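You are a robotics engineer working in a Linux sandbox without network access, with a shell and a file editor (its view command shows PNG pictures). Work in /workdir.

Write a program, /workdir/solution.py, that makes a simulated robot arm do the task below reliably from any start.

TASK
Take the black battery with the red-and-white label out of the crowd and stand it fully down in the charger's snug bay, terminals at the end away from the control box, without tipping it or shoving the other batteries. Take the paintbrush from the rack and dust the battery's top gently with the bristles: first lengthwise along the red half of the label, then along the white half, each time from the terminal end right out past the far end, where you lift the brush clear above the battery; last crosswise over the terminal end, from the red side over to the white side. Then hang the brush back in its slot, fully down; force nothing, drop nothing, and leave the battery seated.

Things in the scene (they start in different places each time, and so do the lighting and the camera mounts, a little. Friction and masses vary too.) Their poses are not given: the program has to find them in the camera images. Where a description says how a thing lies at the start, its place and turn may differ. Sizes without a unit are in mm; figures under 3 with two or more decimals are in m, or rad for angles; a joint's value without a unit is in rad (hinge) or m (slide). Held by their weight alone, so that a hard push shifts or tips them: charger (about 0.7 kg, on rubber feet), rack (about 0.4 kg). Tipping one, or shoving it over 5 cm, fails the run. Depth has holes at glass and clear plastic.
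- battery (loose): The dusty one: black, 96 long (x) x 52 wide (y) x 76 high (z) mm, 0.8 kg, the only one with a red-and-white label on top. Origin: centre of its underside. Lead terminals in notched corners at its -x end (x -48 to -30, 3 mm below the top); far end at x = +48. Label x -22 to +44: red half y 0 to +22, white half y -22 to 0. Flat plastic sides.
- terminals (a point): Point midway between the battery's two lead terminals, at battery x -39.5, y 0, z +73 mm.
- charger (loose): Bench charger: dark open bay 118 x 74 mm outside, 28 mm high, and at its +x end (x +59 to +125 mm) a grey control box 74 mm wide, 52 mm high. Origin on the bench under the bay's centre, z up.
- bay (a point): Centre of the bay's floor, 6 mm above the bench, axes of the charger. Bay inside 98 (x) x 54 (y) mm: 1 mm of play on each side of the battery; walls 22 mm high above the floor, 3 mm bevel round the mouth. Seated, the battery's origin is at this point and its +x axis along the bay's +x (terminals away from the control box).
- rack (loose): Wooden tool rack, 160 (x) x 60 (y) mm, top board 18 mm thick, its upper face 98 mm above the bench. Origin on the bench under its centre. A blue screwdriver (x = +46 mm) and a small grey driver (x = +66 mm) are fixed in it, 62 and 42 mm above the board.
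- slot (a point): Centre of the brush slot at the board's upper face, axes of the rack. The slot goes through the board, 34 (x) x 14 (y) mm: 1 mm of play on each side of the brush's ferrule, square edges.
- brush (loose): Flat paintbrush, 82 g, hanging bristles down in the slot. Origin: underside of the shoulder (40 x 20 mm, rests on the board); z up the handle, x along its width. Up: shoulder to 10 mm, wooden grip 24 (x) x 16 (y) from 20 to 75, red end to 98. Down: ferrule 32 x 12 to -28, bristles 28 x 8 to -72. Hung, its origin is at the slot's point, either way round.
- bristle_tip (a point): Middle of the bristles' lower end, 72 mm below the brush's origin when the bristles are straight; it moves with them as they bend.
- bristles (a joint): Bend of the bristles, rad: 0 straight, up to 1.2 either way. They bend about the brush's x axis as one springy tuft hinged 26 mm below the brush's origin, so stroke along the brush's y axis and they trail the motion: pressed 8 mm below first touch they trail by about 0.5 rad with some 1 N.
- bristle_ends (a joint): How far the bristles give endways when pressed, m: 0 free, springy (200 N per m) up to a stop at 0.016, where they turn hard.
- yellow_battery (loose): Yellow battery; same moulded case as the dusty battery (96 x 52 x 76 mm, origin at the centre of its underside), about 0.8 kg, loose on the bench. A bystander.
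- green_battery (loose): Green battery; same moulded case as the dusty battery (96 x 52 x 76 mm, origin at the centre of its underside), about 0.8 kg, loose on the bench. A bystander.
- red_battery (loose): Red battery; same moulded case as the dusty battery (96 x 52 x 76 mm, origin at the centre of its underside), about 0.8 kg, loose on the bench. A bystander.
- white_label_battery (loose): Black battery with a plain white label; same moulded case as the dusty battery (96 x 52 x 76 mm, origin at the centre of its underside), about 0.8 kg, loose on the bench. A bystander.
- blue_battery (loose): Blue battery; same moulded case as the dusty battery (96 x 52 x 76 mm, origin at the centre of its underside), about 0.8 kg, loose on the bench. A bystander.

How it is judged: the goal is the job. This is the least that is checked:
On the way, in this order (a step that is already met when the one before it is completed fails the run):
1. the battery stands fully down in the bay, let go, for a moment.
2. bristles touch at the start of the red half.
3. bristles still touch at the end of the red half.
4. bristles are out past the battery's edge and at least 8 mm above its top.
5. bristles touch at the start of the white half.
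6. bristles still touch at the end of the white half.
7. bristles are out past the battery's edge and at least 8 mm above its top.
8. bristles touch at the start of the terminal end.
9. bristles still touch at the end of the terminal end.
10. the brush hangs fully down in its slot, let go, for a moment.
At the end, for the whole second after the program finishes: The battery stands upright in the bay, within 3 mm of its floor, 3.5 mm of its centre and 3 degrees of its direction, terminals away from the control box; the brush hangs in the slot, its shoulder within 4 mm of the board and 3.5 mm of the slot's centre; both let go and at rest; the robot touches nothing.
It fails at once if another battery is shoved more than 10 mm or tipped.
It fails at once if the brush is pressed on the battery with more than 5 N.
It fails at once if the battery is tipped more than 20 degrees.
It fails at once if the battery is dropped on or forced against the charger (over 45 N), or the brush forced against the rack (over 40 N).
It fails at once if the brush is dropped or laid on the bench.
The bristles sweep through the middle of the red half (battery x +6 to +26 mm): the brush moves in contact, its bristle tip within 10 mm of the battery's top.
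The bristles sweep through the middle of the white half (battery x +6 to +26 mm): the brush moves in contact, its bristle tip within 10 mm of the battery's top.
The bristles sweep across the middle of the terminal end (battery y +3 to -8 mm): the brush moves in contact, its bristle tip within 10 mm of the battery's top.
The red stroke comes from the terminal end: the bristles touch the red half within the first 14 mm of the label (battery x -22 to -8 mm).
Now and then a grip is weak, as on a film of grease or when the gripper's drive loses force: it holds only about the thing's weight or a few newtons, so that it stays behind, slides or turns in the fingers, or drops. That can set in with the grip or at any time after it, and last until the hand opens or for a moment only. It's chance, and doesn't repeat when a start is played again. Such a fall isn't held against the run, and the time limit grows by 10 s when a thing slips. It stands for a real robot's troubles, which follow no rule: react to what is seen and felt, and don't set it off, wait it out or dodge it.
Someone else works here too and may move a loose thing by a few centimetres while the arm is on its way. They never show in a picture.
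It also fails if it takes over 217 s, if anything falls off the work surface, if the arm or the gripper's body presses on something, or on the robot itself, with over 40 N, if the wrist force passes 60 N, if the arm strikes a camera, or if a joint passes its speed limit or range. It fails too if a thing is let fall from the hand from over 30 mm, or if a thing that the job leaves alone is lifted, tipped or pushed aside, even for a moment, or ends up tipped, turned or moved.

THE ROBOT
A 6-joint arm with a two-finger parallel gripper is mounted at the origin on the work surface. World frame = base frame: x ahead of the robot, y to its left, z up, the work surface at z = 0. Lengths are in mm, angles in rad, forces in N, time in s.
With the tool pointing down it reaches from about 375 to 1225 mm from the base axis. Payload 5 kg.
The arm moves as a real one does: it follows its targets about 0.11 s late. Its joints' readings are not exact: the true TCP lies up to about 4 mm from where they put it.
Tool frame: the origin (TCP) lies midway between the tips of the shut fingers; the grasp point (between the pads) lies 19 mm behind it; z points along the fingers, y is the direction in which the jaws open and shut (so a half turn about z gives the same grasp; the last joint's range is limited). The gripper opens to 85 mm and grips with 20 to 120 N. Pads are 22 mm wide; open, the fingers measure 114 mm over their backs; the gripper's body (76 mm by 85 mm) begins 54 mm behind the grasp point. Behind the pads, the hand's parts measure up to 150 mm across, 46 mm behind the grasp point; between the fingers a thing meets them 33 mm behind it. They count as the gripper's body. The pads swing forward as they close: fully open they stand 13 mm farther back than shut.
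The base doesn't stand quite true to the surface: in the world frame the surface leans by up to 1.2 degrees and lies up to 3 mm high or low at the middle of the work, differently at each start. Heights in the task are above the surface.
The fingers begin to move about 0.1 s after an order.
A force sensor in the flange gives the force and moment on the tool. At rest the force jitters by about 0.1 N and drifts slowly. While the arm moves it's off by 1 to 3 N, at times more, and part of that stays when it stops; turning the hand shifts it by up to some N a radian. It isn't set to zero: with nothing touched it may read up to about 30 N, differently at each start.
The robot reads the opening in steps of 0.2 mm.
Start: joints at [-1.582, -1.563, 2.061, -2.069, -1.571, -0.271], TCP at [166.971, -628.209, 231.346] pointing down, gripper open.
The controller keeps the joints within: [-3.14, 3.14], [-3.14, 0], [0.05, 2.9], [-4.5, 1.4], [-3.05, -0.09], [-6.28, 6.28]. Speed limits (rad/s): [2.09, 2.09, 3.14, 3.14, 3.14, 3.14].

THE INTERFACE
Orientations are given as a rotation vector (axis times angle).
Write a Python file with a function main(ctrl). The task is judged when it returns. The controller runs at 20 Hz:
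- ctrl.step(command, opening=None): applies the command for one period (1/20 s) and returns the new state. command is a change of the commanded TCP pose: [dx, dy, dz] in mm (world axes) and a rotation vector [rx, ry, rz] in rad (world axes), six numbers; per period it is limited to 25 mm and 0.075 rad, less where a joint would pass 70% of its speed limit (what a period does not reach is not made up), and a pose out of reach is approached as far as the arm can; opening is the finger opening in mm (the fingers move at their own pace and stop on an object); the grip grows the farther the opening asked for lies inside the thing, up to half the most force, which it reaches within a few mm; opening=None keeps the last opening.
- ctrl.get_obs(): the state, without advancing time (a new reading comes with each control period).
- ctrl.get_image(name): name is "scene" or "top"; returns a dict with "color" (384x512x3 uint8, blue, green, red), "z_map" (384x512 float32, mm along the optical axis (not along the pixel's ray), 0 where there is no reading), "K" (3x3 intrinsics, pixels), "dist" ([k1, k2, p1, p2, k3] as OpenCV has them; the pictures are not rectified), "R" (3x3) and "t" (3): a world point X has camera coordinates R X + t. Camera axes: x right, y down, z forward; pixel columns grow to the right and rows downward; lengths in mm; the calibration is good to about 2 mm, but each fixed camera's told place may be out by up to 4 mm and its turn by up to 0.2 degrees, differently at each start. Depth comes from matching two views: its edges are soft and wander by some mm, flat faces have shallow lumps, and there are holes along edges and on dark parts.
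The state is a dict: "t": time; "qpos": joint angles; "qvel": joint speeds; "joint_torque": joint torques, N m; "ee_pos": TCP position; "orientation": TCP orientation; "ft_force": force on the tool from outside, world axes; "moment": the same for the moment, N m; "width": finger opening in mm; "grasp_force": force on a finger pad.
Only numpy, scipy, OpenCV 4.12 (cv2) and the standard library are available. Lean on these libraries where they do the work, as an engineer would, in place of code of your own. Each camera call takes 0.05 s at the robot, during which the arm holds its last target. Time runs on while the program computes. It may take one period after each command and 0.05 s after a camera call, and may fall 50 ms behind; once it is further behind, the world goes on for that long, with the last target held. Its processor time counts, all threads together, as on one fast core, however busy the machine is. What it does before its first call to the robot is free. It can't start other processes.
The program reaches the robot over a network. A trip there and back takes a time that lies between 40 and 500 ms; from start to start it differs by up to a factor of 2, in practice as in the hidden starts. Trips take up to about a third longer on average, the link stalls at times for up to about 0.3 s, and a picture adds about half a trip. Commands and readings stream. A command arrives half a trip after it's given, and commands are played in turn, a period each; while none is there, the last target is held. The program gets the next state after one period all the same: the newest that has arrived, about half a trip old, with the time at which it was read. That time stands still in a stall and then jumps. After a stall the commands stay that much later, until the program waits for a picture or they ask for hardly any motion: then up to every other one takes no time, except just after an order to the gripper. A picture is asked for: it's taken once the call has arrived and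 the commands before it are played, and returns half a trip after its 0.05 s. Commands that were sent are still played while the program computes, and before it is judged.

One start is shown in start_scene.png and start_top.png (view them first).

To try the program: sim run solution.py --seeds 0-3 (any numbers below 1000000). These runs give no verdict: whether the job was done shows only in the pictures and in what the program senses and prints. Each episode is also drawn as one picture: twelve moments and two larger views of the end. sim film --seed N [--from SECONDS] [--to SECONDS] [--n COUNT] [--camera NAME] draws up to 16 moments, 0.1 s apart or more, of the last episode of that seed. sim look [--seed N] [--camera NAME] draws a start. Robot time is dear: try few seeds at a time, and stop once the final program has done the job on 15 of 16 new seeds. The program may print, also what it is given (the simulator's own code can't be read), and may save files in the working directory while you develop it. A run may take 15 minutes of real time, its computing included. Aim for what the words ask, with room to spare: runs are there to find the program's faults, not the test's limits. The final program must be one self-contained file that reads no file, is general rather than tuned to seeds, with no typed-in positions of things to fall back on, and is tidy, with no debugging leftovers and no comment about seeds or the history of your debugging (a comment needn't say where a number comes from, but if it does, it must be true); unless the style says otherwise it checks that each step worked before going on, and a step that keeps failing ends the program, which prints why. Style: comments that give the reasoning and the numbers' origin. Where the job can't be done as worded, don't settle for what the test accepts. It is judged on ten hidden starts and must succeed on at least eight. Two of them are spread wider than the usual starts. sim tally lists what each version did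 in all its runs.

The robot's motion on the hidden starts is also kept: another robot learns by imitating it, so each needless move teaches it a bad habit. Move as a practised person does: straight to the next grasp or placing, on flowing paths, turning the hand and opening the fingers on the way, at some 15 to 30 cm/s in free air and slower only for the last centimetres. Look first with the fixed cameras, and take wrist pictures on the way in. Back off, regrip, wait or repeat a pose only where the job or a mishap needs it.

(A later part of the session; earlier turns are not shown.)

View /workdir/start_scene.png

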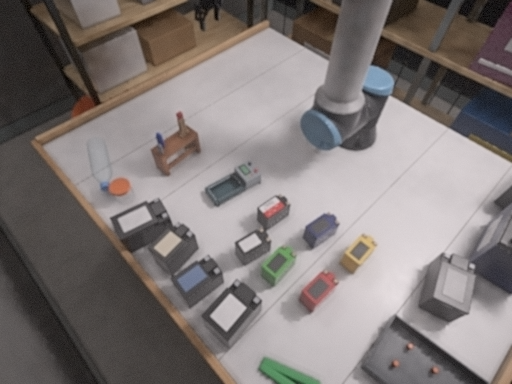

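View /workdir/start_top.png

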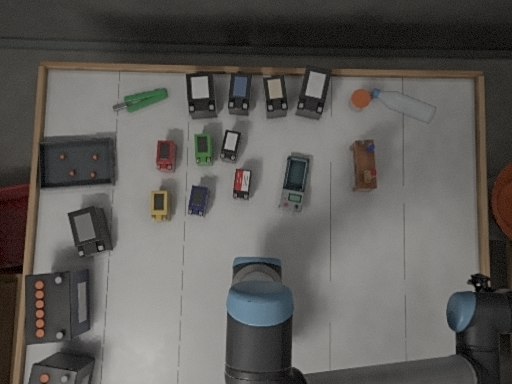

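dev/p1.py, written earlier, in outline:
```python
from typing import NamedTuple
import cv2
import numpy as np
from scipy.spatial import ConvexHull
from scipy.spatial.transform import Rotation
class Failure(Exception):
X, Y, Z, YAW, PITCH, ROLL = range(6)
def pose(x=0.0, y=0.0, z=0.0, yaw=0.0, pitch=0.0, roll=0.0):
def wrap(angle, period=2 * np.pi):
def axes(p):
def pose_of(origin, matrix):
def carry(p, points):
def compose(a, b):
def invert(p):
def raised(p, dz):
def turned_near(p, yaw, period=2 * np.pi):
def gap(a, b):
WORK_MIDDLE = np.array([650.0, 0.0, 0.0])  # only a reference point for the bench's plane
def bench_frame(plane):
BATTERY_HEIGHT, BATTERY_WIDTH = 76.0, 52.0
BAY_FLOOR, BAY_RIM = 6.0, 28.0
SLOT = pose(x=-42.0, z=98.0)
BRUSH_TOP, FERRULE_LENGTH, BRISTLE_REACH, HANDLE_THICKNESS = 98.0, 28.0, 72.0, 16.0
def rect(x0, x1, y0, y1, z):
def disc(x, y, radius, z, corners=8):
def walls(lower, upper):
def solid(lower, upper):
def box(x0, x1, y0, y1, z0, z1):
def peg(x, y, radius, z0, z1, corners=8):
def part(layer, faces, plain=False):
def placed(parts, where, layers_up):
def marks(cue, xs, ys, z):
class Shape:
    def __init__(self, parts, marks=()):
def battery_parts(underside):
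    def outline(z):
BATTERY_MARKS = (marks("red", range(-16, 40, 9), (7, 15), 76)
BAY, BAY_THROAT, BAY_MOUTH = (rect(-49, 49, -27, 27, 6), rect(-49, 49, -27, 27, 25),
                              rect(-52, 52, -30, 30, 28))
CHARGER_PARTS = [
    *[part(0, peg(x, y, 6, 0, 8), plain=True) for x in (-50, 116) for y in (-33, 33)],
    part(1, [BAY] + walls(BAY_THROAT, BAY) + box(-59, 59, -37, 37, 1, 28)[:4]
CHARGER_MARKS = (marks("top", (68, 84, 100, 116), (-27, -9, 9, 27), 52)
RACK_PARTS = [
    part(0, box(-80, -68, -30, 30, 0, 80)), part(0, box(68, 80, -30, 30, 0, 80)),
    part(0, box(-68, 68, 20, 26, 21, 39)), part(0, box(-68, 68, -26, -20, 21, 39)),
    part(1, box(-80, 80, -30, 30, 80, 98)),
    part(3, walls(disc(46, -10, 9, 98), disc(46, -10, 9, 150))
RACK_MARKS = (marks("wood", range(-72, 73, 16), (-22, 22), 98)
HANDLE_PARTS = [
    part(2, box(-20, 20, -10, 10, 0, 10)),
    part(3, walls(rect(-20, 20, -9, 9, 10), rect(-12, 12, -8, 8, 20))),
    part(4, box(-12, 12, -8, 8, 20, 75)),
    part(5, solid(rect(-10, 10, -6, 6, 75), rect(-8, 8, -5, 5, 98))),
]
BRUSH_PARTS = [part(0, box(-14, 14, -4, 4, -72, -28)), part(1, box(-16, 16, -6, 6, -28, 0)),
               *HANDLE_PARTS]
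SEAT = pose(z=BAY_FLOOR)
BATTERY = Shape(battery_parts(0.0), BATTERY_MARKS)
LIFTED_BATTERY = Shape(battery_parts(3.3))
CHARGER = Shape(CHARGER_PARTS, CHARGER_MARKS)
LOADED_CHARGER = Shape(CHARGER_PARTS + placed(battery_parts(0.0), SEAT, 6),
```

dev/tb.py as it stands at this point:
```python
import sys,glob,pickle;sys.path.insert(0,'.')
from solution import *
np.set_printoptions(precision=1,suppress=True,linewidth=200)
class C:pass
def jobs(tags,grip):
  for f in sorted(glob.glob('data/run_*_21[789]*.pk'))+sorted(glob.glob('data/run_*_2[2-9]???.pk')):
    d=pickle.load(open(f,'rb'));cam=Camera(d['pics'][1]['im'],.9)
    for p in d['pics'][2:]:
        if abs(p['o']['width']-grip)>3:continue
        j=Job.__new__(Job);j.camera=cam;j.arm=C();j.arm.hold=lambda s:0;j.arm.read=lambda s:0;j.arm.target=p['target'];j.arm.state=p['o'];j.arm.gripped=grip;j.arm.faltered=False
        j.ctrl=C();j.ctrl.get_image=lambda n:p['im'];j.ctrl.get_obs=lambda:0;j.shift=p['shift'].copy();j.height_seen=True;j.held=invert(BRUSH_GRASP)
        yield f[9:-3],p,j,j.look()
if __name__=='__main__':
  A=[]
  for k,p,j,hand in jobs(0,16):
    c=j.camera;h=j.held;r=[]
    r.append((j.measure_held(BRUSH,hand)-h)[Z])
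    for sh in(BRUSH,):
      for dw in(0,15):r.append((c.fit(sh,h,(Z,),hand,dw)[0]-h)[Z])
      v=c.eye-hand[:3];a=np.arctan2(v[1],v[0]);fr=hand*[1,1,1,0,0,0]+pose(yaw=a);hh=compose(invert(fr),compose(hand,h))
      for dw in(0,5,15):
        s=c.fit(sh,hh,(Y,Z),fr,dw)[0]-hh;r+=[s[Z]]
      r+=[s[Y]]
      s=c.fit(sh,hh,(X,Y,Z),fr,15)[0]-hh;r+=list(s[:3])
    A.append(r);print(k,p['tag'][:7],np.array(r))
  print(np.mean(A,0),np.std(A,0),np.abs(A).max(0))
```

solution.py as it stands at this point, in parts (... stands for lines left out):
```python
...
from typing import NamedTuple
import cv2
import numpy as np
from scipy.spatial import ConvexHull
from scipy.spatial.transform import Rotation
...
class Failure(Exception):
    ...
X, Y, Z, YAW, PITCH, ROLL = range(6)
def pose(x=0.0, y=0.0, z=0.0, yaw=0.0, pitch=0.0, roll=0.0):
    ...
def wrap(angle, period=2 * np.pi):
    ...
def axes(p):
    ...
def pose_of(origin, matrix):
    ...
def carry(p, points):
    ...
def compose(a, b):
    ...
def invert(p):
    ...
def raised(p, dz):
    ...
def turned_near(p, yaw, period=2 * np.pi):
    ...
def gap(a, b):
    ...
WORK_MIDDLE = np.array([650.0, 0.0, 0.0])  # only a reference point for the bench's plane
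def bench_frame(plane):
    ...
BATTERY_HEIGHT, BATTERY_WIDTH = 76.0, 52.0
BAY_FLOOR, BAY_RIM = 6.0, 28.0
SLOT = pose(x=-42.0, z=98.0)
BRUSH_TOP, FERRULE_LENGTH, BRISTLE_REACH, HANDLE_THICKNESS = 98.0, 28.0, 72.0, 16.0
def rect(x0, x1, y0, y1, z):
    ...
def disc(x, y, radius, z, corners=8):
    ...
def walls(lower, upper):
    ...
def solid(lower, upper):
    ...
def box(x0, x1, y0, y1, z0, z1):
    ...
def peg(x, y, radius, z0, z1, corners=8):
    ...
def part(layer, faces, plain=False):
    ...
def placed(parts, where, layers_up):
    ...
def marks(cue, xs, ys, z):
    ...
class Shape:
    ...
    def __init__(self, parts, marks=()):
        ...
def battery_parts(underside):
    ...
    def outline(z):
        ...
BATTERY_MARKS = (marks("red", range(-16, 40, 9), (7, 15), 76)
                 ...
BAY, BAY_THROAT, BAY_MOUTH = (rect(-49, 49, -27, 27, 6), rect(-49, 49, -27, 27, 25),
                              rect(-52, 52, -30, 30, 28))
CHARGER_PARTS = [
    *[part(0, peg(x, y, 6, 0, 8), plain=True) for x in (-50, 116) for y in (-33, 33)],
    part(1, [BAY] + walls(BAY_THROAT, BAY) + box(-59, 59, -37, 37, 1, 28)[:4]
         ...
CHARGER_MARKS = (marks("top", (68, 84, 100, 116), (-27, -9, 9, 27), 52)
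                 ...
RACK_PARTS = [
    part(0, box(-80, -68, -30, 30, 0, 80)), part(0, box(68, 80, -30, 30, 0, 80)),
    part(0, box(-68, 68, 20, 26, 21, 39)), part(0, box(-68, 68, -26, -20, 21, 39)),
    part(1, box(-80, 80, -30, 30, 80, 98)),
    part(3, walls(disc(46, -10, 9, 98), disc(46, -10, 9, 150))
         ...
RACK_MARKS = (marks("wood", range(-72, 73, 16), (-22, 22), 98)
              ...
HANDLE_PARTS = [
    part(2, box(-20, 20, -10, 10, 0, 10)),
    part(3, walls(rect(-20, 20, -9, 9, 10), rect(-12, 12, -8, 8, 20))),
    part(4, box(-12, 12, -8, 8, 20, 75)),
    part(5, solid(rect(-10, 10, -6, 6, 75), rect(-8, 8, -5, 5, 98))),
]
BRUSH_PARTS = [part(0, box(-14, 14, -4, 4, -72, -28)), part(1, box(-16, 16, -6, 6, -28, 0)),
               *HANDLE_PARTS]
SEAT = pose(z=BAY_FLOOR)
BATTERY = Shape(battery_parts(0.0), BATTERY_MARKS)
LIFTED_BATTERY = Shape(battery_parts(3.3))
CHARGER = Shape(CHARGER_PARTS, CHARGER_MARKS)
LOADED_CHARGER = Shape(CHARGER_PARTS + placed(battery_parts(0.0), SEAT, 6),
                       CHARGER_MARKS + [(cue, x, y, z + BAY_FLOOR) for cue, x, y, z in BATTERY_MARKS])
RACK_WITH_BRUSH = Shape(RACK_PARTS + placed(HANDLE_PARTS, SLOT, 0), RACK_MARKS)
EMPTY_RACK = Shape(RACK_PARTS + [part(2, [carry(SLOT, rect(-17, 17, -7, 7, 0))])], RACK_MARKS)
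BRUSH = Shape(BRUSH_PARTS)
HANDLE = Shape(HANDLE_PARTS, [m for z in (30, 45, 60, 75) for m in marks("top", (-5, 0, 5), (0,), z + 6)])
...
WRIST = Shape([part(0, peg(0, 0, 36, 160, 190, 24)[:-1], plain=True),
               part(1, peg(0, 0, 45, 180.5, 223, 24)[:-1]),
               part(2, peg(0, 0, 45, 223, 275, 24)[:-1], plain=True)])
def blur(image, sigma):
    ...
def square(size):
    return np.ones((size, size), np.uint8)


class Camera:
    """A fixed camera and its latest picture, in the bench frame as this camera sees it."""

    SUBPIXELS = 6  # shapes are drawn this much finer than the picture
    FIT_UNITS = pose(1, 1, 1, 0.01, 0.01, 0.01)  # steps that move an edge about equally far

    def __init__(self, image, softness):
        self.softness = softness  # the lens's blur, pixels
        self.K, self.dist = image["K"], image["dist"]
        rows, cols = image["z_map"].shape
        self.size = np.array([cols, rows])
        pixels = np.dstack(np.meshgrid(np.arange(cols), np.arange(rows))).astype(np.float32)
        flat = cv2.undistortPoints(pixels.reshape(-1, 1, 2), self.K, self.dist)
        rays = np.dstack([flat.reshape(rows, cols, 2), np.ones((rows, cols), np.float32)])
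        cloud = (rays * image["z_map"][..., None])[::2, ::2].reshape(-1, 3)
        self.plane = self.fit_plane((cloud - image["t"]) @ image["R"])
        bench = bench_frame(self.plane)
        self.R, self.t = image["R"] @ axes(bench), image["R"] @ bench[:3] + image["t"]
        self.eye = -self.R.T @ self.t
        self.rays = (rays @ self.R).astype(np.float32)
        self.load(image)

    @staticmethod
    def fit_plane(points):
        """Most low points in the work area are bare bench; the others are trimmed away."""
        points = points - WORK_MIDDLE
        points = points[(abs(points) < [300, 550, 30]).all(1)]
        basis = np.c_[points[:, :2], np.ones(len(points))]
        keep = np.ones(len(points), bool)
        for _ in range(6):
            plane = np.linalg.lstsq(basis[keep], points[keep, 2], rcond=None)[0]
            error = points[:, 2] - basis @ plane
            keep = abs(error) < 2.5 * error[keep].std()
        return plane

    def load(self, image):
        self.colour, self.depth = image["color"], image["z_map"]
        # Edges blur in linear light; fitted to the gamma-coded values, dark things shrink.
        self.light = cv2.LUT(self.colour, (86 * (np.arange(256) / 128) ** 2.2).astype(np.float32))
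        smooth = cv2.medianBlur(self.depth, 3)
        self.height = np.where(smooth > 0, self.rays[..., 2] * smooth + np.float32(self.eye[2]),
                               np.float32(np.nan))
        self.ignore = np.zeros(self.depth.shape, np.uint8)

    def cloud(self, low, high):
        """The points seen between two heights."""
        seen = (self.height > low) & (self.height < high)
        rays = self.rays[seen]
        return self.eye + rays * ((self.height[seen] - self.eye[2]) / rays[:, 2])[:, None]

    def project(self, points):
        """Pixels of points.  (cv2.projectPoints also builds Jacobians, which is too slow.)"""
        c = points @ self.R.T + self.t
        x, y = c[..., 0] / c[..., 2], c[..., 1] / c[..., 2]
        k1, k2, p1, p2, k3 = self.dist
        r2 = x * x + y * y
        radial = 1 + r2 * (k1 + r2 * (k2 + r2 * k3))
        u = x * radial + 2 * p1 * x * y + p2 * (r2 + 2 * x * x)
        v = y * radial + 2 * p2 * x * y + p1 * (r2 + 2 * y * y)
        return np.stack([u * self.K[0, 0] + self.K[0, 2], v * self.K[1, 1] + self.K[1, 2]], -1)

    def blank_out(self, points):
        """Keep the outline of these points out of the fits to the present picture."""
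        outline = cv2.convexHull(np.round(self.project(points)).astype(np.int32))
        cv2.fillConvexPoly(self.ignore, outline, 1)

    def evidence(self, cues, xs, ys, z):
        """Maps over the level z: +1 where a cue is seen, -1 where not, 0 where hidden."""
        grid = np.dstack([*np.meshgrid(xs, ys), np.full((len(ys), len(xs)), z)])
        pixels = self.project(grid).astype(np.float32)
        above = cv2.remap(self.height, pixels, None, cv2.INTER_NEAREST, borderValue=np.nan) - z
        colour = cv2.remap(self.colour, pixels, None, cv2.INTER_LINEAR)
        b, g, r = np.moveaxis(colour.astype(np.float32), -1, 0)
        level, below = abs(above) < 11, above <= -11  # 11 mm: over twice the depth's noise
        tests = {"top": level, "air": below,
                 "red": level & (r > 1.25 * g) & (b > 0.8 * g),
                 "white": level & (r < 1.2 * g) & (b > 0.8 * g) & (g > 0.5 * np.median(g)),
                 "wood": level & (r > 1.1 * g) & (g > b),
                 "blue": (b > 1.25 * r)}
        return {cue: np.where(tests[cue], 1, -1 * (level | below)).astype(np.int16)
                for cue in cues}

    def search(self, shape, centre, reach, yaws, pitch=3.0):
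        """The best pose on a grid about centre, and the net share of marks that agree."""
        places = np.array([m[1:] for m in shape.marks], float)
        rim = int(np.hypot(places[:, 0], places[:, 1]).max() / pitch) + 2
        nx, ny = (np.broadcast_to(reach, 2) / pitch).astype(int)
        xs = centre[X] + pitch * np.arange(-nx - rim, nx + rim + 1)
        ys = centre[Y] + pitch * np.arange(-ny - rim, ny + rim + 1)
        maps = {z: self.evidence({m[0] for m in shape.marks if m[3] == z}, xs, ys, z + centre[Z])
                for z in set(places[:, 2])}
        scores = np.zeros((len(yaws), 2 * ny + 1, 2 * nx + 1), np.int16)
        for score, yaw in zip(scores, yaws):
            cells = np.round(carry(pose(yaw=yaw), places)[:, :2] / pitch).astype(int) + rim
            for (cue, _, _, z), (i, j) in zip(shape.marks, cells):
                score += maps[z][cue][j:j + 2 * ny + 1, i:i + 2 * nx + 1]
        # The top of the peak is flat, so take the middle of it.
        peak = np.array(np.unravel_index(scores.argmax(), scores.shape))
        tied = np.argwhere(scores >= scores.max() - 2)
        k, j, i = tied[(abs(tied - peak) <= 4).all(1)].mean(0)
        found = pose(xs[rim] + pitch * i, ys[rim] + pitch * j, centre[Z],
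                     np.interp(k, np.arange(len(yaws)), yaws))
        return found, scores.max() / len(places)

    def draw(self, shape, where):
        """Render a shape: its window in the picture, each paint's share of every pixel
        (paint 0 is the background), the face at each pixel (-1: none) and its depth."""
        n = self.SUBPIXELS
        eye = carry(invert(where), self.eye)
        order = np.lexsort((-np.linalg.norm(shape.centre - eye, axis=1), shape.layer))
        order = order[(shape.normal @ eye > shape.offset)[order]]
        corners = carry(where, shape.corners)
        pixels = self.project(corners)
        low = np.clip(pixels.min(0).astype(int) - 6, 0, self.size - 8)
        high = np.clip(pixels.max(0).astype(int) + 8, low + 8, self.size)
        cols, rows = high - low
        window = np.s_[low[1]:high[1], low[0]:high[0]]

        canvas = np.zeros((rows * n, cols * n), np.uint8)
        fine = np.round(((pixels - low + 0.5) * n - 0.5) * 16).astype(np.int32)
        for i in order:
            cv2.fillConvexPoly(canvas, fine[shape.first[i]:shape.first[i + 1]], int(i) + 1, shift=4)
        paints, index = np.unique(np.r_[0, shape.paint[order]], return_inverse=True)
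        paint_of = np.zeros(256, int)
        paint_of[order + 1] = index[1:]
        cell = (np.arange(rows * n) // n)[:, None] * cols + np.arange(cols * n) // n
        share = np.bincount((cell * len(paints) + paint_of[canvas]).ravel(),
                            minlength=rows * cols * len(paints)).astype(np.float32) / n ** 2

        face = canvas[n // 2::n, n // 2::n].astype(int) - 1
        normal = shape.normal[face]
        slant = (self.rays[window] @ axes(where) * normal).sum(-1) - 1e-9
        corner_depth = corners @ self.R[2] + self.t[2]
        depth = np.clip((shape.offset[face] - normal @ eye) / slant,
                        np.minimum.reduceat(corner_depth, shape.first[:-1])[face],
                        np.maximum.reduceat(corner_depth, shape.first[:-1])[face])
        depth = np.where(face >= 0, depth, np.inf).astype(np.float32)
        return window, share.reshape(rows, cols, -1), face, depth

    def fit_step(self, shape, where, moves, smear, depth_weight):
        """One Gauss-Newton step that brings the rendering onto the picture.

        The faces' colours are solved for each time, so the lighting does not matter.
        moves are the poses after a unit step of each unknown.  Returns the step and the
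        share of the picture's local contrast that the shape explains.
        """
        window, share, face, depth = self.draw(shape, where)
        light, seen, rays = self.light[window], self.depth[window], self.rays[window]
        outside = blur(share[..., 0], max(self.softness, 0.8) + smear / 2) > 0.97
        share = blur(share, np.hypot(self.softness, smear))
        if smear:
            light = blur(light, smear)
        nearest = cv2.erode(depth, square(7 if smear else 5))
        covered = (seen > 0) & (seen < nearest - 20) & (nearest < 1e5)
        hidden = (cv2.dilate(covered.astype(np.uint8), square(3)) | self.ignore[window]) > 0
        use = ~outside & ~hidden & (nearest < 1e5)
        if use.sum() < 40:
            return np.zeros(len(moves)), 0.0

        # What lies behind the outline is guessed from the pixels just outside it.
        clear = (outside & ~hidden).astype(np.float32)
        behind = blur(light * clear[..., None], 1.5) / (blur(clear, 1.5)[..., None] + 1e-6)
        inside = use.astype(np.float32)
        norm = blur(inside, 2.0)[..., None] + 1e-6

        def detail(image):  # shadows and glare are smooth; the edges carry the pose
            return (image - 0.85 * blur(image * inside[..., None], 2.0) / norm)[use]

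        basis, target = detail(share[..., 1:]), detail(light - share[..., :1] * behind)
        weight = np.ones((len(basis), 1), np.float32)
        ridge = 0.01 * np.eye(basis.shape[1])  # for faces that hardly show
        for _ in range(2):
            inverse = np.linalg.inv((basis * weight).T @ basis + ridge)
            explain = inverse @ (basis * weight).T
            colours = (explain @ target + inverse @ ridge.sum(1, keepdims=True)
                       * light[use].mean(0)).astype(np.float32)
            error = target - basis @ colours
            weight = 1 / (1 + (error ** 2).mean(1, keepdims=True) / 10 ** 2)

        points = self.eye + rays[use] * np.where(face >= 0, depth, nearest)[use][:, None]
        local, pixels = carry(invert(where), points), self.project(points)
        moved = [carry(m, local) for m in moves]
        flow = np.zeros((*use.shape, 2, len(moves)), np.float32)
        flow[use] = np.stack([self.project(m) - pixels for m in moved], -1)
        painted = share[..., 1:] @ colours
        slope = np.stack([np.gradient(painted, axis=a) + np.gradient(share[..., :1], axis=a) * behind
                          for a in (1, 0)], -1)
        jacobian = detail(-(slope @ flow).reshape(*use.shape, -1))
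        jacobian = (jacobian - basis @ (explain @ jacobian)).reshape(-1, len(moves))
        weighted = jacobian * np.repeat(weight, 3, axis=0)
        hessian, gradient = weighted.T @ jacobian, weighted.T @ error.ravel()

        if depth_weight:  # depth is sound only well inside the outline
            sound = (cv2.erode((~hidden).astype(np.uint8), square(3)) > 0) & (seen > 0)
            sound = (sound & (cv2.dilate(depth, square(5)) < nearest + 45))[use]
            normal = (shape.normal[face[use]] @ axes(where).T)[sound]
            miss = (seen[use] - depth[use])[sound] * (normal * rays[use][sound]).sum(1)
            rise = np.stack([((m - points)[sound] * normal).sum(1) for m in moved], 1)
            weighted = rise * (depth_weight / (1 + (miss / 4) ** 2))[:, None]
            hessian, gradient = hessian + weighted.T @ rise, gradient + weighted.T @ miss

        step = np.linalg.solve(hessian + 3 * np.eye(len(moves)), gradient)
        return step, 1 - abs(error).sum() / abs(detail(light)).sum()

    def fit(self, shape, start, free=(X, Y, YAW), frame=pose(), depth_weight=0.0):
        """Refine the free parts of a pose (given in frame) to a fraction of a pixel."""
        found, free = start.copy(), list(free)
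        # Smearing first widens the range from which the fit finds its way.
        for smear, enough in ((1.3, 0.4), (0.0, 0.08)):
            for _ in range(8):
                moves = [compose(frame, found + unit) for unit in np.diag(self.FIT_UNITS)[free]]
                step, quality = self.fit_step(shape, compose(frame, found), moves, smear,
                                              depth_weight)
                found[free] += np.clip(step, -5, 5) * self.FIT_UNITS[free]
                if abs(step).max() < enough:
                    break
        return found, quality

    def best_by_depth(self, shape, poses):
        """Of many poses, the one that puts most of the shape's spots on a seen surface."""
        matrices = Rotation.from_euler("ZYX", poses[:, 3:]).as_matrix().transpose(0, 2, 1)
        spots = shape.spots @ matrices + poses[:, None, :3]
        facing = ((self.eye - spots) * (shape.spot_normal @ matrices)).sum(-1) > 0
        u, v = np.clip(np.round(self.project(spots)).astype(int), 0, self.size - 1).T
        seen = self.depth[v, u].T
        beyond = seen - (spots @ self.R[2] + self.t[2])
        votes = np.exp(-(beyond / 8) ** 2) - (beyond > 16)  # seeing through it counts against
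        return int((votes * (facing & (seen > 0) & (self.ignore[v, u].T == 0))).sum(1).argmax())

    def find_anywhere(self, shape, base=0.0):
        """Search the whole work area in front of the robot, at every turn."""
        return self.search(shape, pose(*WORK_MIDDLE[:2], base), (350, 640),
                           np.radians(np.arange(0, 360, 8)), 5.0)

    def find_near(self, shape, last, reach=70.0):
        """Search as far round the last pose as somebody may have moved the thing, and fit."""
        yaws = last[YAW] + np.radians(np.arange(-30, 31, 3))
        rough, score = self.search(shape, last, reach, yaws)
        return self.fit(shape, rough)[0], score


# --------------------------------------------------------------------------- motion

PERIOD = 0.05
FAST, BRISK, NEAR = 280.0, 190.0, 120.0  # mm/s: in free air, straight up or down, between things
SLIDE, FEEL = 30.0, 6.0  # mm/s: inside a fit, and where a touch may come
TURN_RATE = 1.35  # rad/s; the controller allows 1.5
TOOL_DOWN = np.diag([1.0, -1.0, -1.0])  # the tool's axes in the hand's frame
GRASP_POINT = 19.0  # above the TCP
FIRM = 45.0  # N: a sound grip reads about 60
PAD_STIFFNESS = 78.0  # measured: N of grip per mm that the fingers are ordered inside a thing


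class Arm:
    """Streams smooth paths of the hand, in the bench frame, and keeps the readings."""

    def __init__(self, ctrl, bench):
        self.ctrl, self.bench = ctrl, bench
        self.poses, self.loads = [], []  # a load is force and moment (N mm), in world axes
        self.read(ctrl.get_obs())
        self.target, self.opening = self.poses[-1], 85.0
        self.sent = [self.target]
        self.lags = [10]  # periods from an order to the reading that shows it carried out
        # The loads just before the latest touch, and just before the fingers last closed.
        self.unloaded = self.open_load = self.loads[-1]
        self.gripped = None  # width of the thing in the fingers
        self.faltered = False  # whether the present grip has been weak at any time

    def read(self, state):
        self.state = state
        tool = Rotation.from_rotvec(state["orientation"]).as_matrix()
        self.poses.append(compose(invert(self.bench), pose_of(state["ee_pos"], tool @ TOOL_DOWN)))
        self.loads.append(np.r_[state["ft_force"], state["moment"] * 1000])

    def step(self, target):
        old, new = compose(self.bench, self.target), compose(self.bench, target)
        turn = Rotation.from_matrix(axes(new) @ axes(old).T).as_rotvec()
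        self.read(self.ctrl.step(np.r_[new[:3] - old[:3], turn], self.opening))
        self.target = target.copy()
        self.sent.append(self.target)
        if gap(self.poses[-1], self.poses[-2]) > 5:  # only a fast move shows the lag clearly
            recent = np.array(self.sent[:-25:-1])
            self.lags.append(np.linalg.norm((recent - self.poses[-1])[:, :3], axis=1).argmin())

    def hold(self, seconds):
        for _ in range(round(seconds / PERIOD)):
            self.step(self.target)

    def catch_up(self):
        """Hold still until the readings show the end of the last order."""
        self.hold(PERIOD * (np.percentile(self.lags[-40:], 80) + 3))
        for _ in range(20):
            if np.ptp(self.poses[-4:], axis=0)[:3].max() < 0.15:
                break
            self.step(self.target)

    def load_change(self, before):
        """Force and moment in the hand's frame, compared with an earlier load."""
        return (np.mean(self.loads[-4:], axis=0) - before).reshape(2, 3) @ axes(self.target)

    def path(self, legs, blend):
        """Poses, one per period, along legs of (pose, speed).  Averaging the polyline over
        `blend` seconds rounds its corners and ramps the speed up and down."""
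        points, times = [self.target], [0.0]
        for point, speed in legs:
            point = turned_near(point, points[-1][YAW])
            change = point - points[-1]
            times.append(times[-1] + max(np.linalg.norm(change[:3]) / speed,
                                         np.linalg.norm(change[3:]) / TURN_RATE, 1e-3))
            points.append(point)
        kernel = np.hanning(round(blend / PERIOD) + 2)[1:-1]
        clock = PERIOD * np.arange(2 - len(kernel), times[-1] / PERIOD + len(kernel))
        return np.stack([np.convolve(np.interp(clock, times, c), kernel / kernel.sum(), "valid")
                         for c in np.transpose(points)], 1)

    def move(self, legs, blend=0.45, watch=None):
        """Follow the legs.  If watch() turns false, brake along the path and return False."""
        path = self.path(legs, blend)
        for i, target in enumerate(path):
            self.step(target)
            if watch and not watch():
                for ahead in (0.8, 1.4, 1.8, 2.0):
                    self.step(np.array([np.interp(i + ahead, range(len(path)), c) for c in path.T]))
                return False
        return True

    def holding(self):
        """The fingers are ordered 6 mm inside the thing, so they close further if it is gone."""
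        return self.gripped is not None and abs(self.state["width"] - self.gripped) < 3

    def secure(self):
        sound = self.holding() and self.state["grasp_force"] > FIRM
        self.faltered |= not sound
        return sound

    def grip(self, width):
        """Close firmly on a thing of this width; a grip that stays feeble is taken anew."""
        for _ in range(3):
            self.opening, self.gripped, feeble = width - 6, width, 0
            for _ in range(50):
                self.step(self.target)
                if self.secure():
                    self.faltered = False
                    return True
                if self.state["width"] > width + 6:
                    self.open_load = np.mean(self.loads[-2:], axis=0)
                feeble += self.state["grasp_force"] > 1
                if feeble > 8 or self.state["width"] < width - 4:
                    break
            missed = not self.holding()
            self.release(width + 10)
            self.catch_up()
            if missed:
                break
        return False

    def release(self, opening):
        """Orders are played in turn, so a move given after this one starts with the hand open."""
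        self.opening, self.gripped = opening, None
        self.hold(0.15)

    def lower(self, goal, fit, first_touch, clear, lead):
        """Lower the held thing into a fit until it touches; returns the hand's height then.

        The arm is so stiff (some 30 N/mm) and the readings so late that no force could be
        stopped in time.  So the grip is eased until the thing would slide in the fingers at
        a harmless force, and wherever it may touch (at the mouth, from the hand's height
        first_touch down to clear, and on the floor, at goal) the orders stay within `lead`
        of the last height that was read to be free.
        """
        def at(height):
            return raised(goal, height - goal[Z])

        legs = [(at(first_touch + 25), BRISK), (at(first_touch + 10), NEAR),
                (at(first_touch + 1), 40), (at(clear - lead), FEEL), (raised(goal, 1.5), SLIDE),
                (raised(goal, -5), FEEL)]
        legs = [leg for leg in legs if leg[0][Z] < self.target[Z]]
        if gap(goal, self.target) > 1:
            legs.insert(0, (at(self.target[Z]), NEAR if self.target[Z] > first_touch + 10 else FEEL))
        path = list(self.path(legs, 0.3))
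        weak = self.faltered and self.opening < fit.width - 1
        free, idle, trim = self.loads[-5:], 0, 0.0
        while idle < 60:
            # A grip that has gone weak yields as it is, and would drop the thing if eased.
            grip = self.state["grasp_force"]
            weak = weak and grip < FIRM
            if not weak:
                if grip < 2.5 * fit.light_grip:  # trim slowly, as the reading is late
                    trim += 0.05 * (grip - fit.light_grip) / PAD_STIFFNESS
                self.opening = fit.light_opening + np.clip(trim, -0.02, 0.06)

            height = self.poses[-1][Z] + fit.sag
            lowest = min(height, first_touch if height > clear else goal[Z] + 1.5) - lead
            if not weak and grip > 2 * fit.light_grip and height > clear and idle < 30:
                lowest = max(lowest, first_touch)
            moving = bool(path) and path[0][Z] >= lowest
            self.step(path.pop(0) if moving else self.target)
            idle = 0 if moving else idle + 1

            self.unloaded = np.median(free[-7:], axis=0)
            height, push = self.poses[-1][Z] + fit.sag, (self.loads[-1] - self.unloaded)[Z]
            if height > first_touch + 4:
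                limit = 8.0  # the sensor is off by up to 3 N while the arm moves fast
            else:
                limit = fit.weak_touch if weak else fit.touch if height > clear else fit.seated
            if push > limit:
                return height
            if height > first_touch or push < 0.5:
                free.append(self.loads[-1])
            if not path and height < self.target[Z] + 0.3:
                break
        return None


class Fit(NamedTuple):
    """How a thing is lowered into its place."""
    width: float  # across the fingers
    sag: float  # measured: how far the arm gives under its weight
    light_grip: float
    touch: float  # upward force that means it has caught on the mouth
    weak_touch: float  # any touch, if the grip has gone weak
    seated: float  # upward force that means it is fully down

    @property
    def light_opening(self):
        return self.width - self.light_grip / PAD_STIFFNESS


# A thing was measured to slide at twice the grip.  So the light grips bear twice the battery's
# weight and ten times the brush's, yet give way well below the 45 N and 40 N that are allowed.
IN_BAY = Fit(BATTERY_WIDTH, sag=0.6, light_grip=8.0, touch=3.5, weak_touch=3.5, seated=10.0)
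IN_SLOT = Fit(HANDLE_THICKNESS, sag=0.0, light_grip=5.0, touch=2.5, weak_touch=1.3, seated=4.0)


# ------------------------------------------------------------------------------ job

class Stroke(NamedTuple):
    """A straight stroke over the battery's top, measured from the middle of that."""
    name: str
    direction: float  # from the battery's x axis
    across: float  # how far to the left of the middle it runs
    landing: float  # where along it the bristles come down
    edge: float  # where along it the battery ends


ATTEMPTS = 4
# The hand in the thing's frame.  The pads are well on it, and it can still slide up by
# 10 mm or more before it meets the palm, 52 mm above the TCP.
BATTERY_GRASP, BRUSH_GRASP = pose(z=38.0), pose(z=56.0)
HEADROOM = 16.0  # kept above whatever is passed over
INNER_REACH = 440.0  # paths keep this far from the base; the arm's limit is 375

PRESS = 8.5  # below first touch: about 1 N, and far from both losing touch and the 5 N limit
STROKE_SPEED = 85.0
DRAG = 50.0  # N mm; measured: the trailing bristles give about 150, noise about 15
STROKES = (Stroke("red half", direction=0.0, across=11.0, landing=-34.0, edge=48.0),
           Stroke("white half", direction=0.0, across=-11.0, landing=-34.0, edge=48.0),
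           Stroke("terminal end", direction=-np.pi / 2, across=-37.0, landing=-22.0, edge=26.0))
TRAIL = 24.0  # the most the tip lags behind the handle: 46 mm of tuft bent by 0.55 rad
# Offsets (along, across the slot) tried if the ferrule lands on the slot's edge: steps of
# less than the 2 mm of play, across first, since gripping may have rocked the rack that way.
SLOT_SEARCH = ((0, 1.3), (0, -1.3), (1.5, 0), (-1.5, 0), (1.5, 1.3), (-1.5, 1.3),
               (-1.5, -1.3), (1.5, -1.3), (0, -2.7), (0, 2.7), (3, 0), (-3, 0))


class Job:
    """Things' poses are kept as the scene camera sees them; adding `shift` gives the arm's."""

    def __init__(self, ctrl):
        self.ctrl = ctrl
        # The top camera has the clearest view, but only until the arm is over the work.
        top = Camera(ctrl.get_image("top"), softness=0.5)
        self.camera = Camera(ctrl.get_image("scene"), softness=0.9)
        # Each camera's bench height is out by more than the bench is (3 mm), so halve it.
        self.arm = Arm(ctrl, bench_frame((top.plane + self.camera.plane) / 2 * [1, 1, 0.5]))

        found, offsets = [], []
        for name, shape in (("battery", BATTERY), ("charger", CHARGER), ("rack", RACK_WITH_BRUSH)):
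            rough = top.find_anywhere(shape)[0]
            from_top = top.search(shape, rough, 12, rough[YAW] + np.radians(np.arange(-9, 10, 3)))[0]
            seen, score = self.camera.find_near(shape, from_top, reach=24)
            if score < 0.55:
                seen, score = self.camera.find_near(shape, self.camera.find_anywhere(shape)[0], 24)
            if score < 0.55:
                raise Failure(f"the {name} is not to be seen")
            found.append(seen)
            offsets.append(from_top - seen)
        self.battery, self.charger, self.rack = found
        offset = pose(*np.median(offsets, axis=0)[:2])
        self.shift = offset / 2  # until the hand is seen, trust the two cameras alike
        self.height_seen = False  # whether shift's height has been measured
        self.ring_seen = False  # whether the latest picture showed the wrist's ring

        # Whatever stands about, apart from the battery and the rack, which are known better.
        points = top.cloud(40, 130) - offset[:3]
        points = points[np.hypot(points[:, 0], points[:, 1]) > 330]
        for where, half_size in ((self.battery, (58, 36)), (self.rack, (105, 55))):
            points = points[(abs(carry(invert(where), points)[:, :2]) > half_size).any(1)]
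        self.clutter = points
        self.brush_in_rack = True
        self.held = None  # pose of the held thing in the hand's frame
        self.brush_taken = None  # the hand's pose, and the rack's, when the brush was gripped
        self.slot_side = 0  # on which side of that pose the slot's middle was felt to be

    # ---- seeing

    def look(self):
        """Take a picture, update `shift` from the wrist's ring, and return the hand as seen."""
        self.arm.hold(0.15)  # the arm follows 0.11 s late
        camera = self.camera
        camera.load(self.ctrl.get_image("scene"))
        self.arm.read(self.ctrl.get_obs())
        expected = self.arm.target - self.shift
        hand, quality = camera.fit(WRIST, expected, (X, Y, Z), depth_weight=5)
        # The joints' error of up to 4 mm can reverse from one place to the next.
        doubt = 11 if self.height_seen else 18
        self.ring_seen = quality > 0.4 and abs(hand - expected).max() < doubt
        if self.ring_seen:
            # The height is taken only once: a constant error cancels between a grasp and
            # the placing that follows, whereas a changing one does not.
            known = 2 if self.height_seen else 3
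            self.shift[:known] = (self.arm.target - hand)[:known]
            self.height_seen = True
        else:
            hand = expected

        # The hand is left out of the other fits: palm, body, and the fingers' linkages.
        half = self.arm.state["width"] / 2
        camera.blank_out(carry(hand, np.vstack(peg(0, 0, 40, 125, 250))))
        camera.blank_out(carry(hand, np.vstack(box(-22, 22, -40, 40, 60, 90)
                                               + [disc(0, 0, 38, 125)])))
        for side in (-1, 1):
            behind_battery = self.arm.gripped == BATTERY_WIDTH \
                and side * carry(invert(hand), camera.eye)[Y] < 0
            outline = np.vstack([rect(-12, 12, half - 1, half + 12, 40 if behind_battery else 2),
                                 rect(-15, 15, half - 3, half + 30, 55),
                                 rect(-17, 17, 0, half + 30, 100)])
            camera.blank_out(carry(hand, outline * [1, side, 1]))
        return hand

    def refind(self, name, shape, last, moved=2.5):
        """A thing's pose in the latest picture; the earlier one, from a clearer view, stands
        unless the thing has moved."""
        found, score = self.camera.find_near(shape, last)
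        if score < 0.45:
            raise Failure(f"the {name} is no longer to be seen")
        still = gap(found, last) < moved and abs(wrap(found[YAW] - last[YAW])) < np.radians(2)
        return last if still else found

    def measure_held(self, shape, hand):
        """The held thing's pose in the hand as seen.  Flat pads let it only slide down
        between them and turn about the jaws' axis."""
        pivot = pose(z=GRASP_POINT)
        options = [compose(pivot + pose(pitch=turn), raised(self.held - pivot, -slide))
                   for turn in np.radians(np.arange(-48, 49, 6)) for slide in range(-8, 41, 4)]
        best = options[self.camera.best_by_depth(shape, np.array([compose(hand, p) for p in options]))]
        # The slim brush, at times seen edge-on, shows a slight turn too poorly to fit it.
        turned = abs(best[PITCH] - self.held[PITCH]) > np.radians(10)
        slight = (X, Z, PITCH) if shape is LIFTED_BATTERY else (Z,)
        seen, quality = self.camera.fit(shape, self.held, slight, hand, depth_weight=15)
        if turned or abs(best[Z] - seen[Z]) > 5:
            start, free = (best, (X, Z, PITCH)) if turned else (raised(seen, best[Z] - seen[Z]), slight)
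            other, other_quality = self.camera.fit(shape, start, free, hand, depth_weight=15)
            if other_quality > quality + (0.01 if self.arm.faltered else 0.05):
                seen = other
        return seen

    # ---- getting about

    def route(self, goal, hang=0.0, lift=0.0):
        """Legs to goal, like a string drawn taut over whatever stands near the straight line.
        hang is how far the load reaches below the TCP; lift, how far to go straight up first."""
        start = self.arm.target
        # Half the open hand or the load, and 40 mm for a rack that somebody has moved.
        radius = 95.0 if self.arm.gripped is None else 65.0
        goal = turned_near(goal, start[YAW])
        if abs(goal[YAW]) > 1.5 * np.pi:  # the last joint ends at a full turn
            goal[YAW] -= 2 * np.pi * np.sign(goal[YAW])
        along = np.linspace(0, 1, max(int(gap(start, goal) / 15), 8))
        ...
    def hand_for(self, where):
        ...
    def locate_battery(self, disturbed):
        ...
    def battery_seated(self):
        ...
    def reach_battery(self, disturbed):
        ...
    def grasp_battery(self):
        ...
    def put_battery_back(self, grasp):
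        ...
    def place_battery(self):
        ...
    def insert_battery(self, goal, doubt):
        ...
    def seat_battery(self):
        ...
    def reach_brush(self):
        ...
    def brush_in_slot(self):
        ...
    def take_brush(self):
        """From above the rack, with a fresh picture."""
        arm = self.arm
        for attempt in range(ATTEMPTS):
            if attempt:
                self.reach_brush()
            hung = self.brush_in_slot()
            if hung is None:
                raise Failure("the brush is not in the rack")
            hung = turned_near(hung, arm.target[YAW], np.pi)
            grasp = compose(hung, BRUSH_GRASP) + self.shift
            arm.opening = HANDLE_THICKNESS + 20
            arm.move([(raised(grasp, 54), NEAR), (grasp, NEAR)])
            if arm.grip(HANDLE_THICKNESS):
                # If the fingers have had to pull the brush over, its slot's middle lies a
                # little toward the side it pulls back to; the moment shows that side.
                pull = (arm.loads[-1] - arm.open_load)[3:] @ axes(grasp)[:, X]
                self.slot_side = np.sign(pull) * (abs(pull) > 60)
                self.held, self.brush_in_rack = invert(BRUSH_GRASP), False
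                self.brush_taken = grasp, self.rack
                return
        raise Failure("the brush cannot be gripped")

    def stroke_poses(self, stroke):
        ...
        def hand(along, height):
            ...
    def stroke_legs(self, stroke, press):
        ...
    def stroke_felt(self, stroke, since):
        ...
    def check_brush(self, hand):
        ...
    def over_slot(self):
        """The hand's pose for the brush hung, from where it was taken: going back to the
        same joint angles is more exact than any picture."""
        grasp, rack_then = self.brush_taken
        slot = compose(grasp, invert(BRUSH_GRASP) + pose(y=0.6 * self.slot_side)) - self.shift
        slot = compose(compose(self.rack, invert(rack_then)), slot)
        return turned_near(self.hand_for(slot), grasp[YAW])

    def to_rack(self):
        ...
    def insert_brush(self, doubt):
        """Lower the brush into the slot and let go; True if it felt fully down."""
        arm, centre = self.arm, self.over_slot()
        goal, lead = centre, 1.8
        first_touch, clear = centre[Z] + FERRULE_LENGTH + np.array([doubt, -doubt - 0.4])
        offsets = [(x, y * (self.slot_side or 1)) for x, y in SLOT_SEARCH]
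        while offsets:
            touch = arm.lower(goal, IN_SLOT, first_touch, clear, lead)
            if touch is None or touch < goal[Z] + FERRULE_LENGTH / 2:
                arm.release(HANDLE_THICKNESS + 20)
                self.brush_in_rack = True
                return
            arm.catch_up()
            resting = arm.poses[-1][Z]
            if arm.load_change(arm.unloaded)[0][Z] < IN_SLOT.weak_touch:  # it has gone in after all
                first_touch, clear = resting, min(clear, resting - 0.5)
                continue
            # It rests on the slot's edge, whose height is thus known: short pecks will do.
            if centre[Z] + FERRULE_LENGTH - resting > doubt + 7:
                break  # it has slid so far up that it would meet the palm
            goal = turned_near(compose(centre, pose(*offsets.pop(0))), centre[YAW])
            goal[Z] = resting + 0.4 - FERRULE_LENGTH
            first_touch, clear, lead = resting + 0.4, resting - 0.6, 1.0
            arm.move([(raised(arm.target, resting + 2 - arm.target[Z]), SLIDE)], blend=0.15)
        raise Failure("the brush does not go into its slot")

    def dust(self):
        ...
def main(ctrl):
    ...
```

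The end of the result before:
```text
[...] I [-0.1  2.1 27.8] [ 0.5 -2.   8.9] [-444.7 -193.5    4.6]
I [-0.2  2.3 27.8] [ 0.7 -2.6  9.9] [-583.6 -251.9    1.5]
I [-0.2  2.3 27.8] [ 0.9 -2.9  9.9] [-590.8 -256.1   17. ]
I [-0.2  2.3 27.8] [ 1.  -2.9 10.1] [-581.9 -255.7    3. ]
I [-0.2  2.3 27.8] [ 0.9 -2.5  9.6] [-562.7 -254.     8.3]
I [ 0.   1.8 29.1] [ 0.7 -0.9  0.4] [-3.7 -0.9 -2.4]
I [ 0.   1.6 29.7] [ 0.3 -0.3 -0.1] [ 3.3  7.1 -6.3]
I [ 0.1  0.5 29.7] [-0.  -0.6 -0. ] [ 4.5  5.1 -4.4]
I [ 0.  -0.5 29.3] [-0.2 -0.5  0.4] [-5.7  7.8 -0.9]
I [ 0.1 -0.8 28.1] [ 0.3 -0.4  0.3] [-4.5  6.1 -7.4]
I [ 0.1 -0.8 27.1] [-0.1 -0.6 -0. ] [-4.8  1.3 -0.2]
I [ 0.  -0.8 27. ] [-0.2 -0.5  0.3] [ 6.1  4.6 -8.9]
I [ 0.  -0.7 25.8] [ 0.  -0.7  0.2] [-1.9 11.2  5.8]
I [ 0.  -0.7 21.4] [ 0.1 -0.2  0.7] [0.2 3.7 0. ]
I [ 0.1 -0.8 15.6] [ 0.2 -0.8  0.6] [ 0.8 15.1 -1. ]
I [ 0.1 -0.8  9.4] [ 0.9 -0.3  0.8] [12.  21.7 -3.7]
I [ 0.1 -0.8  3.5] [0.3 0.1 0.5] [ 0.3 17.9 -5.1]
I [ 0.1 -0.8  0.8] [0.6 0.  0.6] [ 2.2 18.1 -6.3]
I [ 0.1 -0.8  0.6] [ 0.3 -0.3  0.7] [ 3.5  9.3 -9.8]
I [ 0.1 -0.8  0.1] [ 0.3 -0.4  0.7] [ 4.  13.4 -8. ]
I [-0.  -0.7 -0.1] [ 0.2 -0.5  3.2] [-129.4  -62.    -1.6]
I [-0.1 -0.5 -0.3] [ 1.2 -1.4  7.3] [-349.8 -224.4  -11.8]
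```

```bash
cd /workdir; cat > dev/ts.py <<'E'
import pickle,sys,glob;sys.path.insert(0,'dev')
from p1 import *
np.set_printoptions(precision=1,suppress=True,linewidth=200)
import os
for f in sorted(glob.glob('data/run_*.pk'),key=os.path.getmtime)[-int(sys.argv[1]):]:
  L=pickle.load(open(f,'rb'))['log']
  try:i=min(i for i,l in enumerate(L) if l[0]=='take_brush' and l[3]['grasp_force']>45)
  except:continue
  o=L[i][3];H=Rotation.from_rotvec(o['orientation']).as_matrix()@np.diag([1,-1,-1]);p0=o['ee_pos'];m0=np.median([l[3]['moment'] for l in L[i-8:i-3]],0)
  M=np.array([(l[3]['moment']-m0)@H*1000 for l in L[i-4:i+5]]).astype(int)
  I=[l[3] for l in L if l[0]=='insert_brush'];P=np.array([(o['ee_pos']-p0)@H for o in I]);Q=np.array([o['moment']@H*1000 for o in I])
  if not len(I):continue
  a=(P[:,2]>29.3)&(P[:,2]<40);b=(P[:,2]>4)&(P[:,2]<22)
  print(f[9:-3],M[:,0],'My',M[abs(M[:,1]).argmax(),1],'first y',P[a][0,1].round(1),'in',np.median(P[b],0)[:2],(np.median(Q[b],0)-np.median(Q[a],0))[:2])
E
python3 dev/ts.py 18
```

```text
20519_21361 [ -8 -18 -21 -20 -69 -58 -62 -64 -51] My 94 first y -0.2 in [ 0.2 -0.1] [-2.6 15.6]
18581_21367 [   2   -2    2 -140 -156 -172 -168 -161 -152] My 41 first y -0.2 in [nan nan] [nan nan]
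6566_21606 [ 1  3  2 30 39 58 50 53 62] My 71 first y -0.2 in [ 0.1 -0. ] [312.8   0.7]
18581_21607 [   0    2    5 -139 -254 -190 -193 -194 -186] My -62 first y -0.8 in [ 0.1 -0.7] [-7.7 -6.9]
39939_21608 [  0  -4   1  66  94 139 137 129 137] My 27 first y 0.3 in [0.1 0.4] [  4.6 -18.7]
20881_21617 [  0   8   0   1 -35  -1  -6  -4   0] My 28 first y -0.3 in [ 0.1 -0.2] [-3.4 -7. ]
39292_21772 [ 1  8 10  8 -5 21  5  0  6] My 76 first y -0.2 in [ 0.1 -0.1] [-0.1  1.4]
30890_21773 [  -1    0    0 -803   38   43   42   37   42] My 136 first y -0.2 in [ 0.1 -0.1] [-251.9   -5.1]
12634_21774 [   9    5    3 -770 -148 -147 -151 -146 -125] My 134 first y -0.8 in [ 0.1 -0.7] [3.7 2.1]
14254_21776 [  5  -4   3   2 -36 -61 -58 -53 -53] My 97 first y -0.2 in [ 0.2 -0.1] [2.7 6.4]
18963_21834 [ -4   7   9   8 271 153 137 129 133] My 245 first y 0.3 in [0.1 0.4] [-1.2  6.5]
10067_21835 [   0   -5   -5   -4 -480   18    1   -8   -6] My -494 first y -0.8 in [ 0.  -0.7] [1.9 6.7]
1603_21841 [  0   7   2 -54 -21 -23 -36 -40 -55] My 47 first y -0.2 in [ 0.1 -1.3] [ 1.8 17.5]
31500_21842 [    0     0  -161 -2330    -7   -12   -29   -32   -31] My -33 first y 0.4 in [ 0.1 -0.8] [2.7 8.4]
25229_21888 [ 12  11  10  41 102  93 103  99 103] My 151 first y 0.5 in [0.1 0.6] [215.1  -5.4]
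40896_21899 [  2   0   2  -7 329 -17 -24 -19 -30] My 134 first y 0.4 in [0.1 0.5] [-3.9  0.8]
numpy/_core/fromnumeric.py:3860: RuntimeWarning: Mean of empty slice.
  return _methods._mean(a, axis=axis, dtype=dtype,
numpy/_core/_methods.py:136: RuntimeWarning: invalid value encountered in divide
  ret = um.true_divide(
```

```bash
cd /workdir; python3 - <<'E'
s=open('dev/p2.py').read()
def rep(a,b,n=1):
    global s
    assert s.count(a)==n,(a,s.count(a))
    s=s.replace(a,b)
rep('''        # The loads just before the latest touch, and just before the fingers last closed.
        self.unloaded = self.open_load = self.loads[-1]
''','''        self.unloaded = self.loads[-1]  # the load just before the latest touch
''')
rep('''                if self.state["width"] > width + 6:
                    self.open_load = np.mean(self.loads[-2:], axis=0)
''','')
rep('''                # If the fingers have had to pull the brush over, its slot's middle lies a
                # little toward the side it pulls back to; the moment shows that side.
                pull = (arm.loads[-1] - arm.open_load)[3:] @ axes(grasp)[:, X]
                self.slot_side = np.sign(pull) * (abs(pull) > 60)
''','''                # If the closing fingers have pressed the ferrule on a wall of the slot, the
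                # middle lies 1 mm the other way.  The jolt in the moment shows which wall
                # (measured: 50 N mm or more, against 20 of noise).
                moments = np.array(arm.loads[-10:])[:, 3:] @ axes(grasp)[:, X]
                jolt = max(moments[-4:] - np.median(moments[:-4]), key=abs)
                self.slot_middle = np.clip(jolt / 100, -0.9, 0.9)
''')
rep("self.slot_side = 0  # on which side of that pose the slot's middle was felt to be","self.slot_middle = 0.0  # how far across from that pose the slot's middle was felt to be")
rep("pose(y=0.6 * self.slot_side)","pose(y=self.slot_middle)")
rep("[(x, y * (self.slot_side or 1)) for x, y in SLOT_SEARCH]","[(x, y * np.copysign(1, self.slot_middle)) for x, y in SLOT_SEARCH]")
a=s.index("        # The slim brush, at times");b=s.index("    # ---- getting about")
s=s[:a]+'''        turned = abs(best[PITCH] - self.held[PITCH]) > np.radians(10)
        seen, quality = self.fit_held(shape, hand, self.held, turned=False)
        if turned or abs(best[Z] - seen[Z]) > 5:
            start = best if turned else raised(seen, best[Z] - seen[Z])
            other, other_quality = self.fit_held(shape, hand, start, turned)
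            if other_quality > quality + (0.01 if self.arm.faltered else 0.05):
                seen = other
        return seen

    def fit_held(self, shape, hand, start, turned):
        """Refine the held thing's pose in the hand; returns it and the fit's quality."""
        if turned or shape is LIFTED_BATTERY:
            return self.camera.fit(shape, start, (X, Z, PITCH), hand, depth_weight=15)
        # The slim brush shows a slight turn too poorly to fit it.  It is left free across the
        # line of sight, or else a small error in the hand's place would pass for a slip.
        toward = self.camera.eye - hand[:3]
        view = pose(*hand[:3], yaw=np.arctan2(toward[Y], toward[X]))
        before = compose(invert(view), compose(hand, start))
        after, quality = self.camera.fit(shape, before, (Y, Z), view, depth_weight=5)
        return raised(start, after[Z] - before[Z]), quality

'''+s[b:]
open('dev/p2.py','w').write(s)
E
cat dev/p1.py dev/p2.py > solution.py; python3 dev/tb.py | cut -c1-32; sim tally | tail -30
```

```text
10067_21835 stroke_ [-0.2  0.1  
10067_21835 to_rack [3.2 3.5 3.4
12634_21774 stroke_ [ 2.6  2.   
12634_21774 to_rack [-3.6 -2.9 -
14254_21776 stroke_ [0.1 0.  0.1
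14254_21776 to_rack [ 0.7 -0.4 -
1603_21841 stroke_ [ 0.7  4.1  4
1603_21841 to_rack [-2.8 -3.5 -3
18963_21834 stroke_ [ 4.   4.   
18963_21834 to_rack [ 2.   0.7  
25229_21888 stroke_ [ 2.2  4.8  
25229_21888 to_rack [ 2.2  2.2  
30890_21773 stroke_ [ 1.   0.5  
30890_21773 to_rack [-1.7 -0.2 -
31500_21842 stroke_ [-0.2 -1.4 -
31500_21842 to_rack [-0.8 -0.6 -
39292_21772 stroke_ [0.6 1.3 1.1
39292_21772 to_rack [ 3.1  3.3  
40896_21899 stroke_ [ -0.3   3. 
40896_21899 to_rack [-3.4 -2.7 -
40896_21899 stroke_ [ -0.3 -12.1
40896_21899 to_rack [-5.5 -5.5 -
[ 0.2  0.  -0.4  0.2  0.2  0.1 -
version 1, dev/cap.py: 1 runs, on seeds 0; peak wrist force 0 N, highest fall 0 mm, largest shift of a thing to be left alone 0 mm
version 2, dev/cap.py: 11 runs, on seeds 1-11; peak wrist force 0 N, highest fall 0 mm, largest shift of a thing to be left alone 0 mm
version 3, dev/e1.py: 2 runs, on seeds 1-2; peak wrist force 66 N, highest fall 0 mm, largest shift of a thing to be left alone 0 mm
version 4, dev/e2.py: 2 runs, on seeds 1-2; peak wrist force 60 N, highest fall 0 mm, largest shift of a thing to be left alone 0 mm
version 5, dev/e2.py: 4 runs, on seeds 1-4; peak wrist force 60 N, highest fall 14 mm, largest shift of a thing to be left alone 0 mm
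version 6, dev/w.py: 4 runs, on seeds 1-4; peak wrist force 44 N, highest fall 0 mm, largest shift of a thing to be left alone 0 mm
version 7, dev/w.py: 4 runs, on seeds 1,4-6; peak wrist force 31 N, highest fall 0 mm, largest shift of a thing to be left alone 0 mm
version 8, dev/w.py: 4 runs, on seeds 1,4,6-7; peak wrist force 25 N, highest fall 0 mm, largest shift of a thing to be left alone 0 mm
version 9, dev/w.py: 10 runs, on seeds 12-21; peak wrist force 24 N, highest fall 2 mm, largest shift of a thing to be left alone 0 mm
The program as it stands hasn't run.
```

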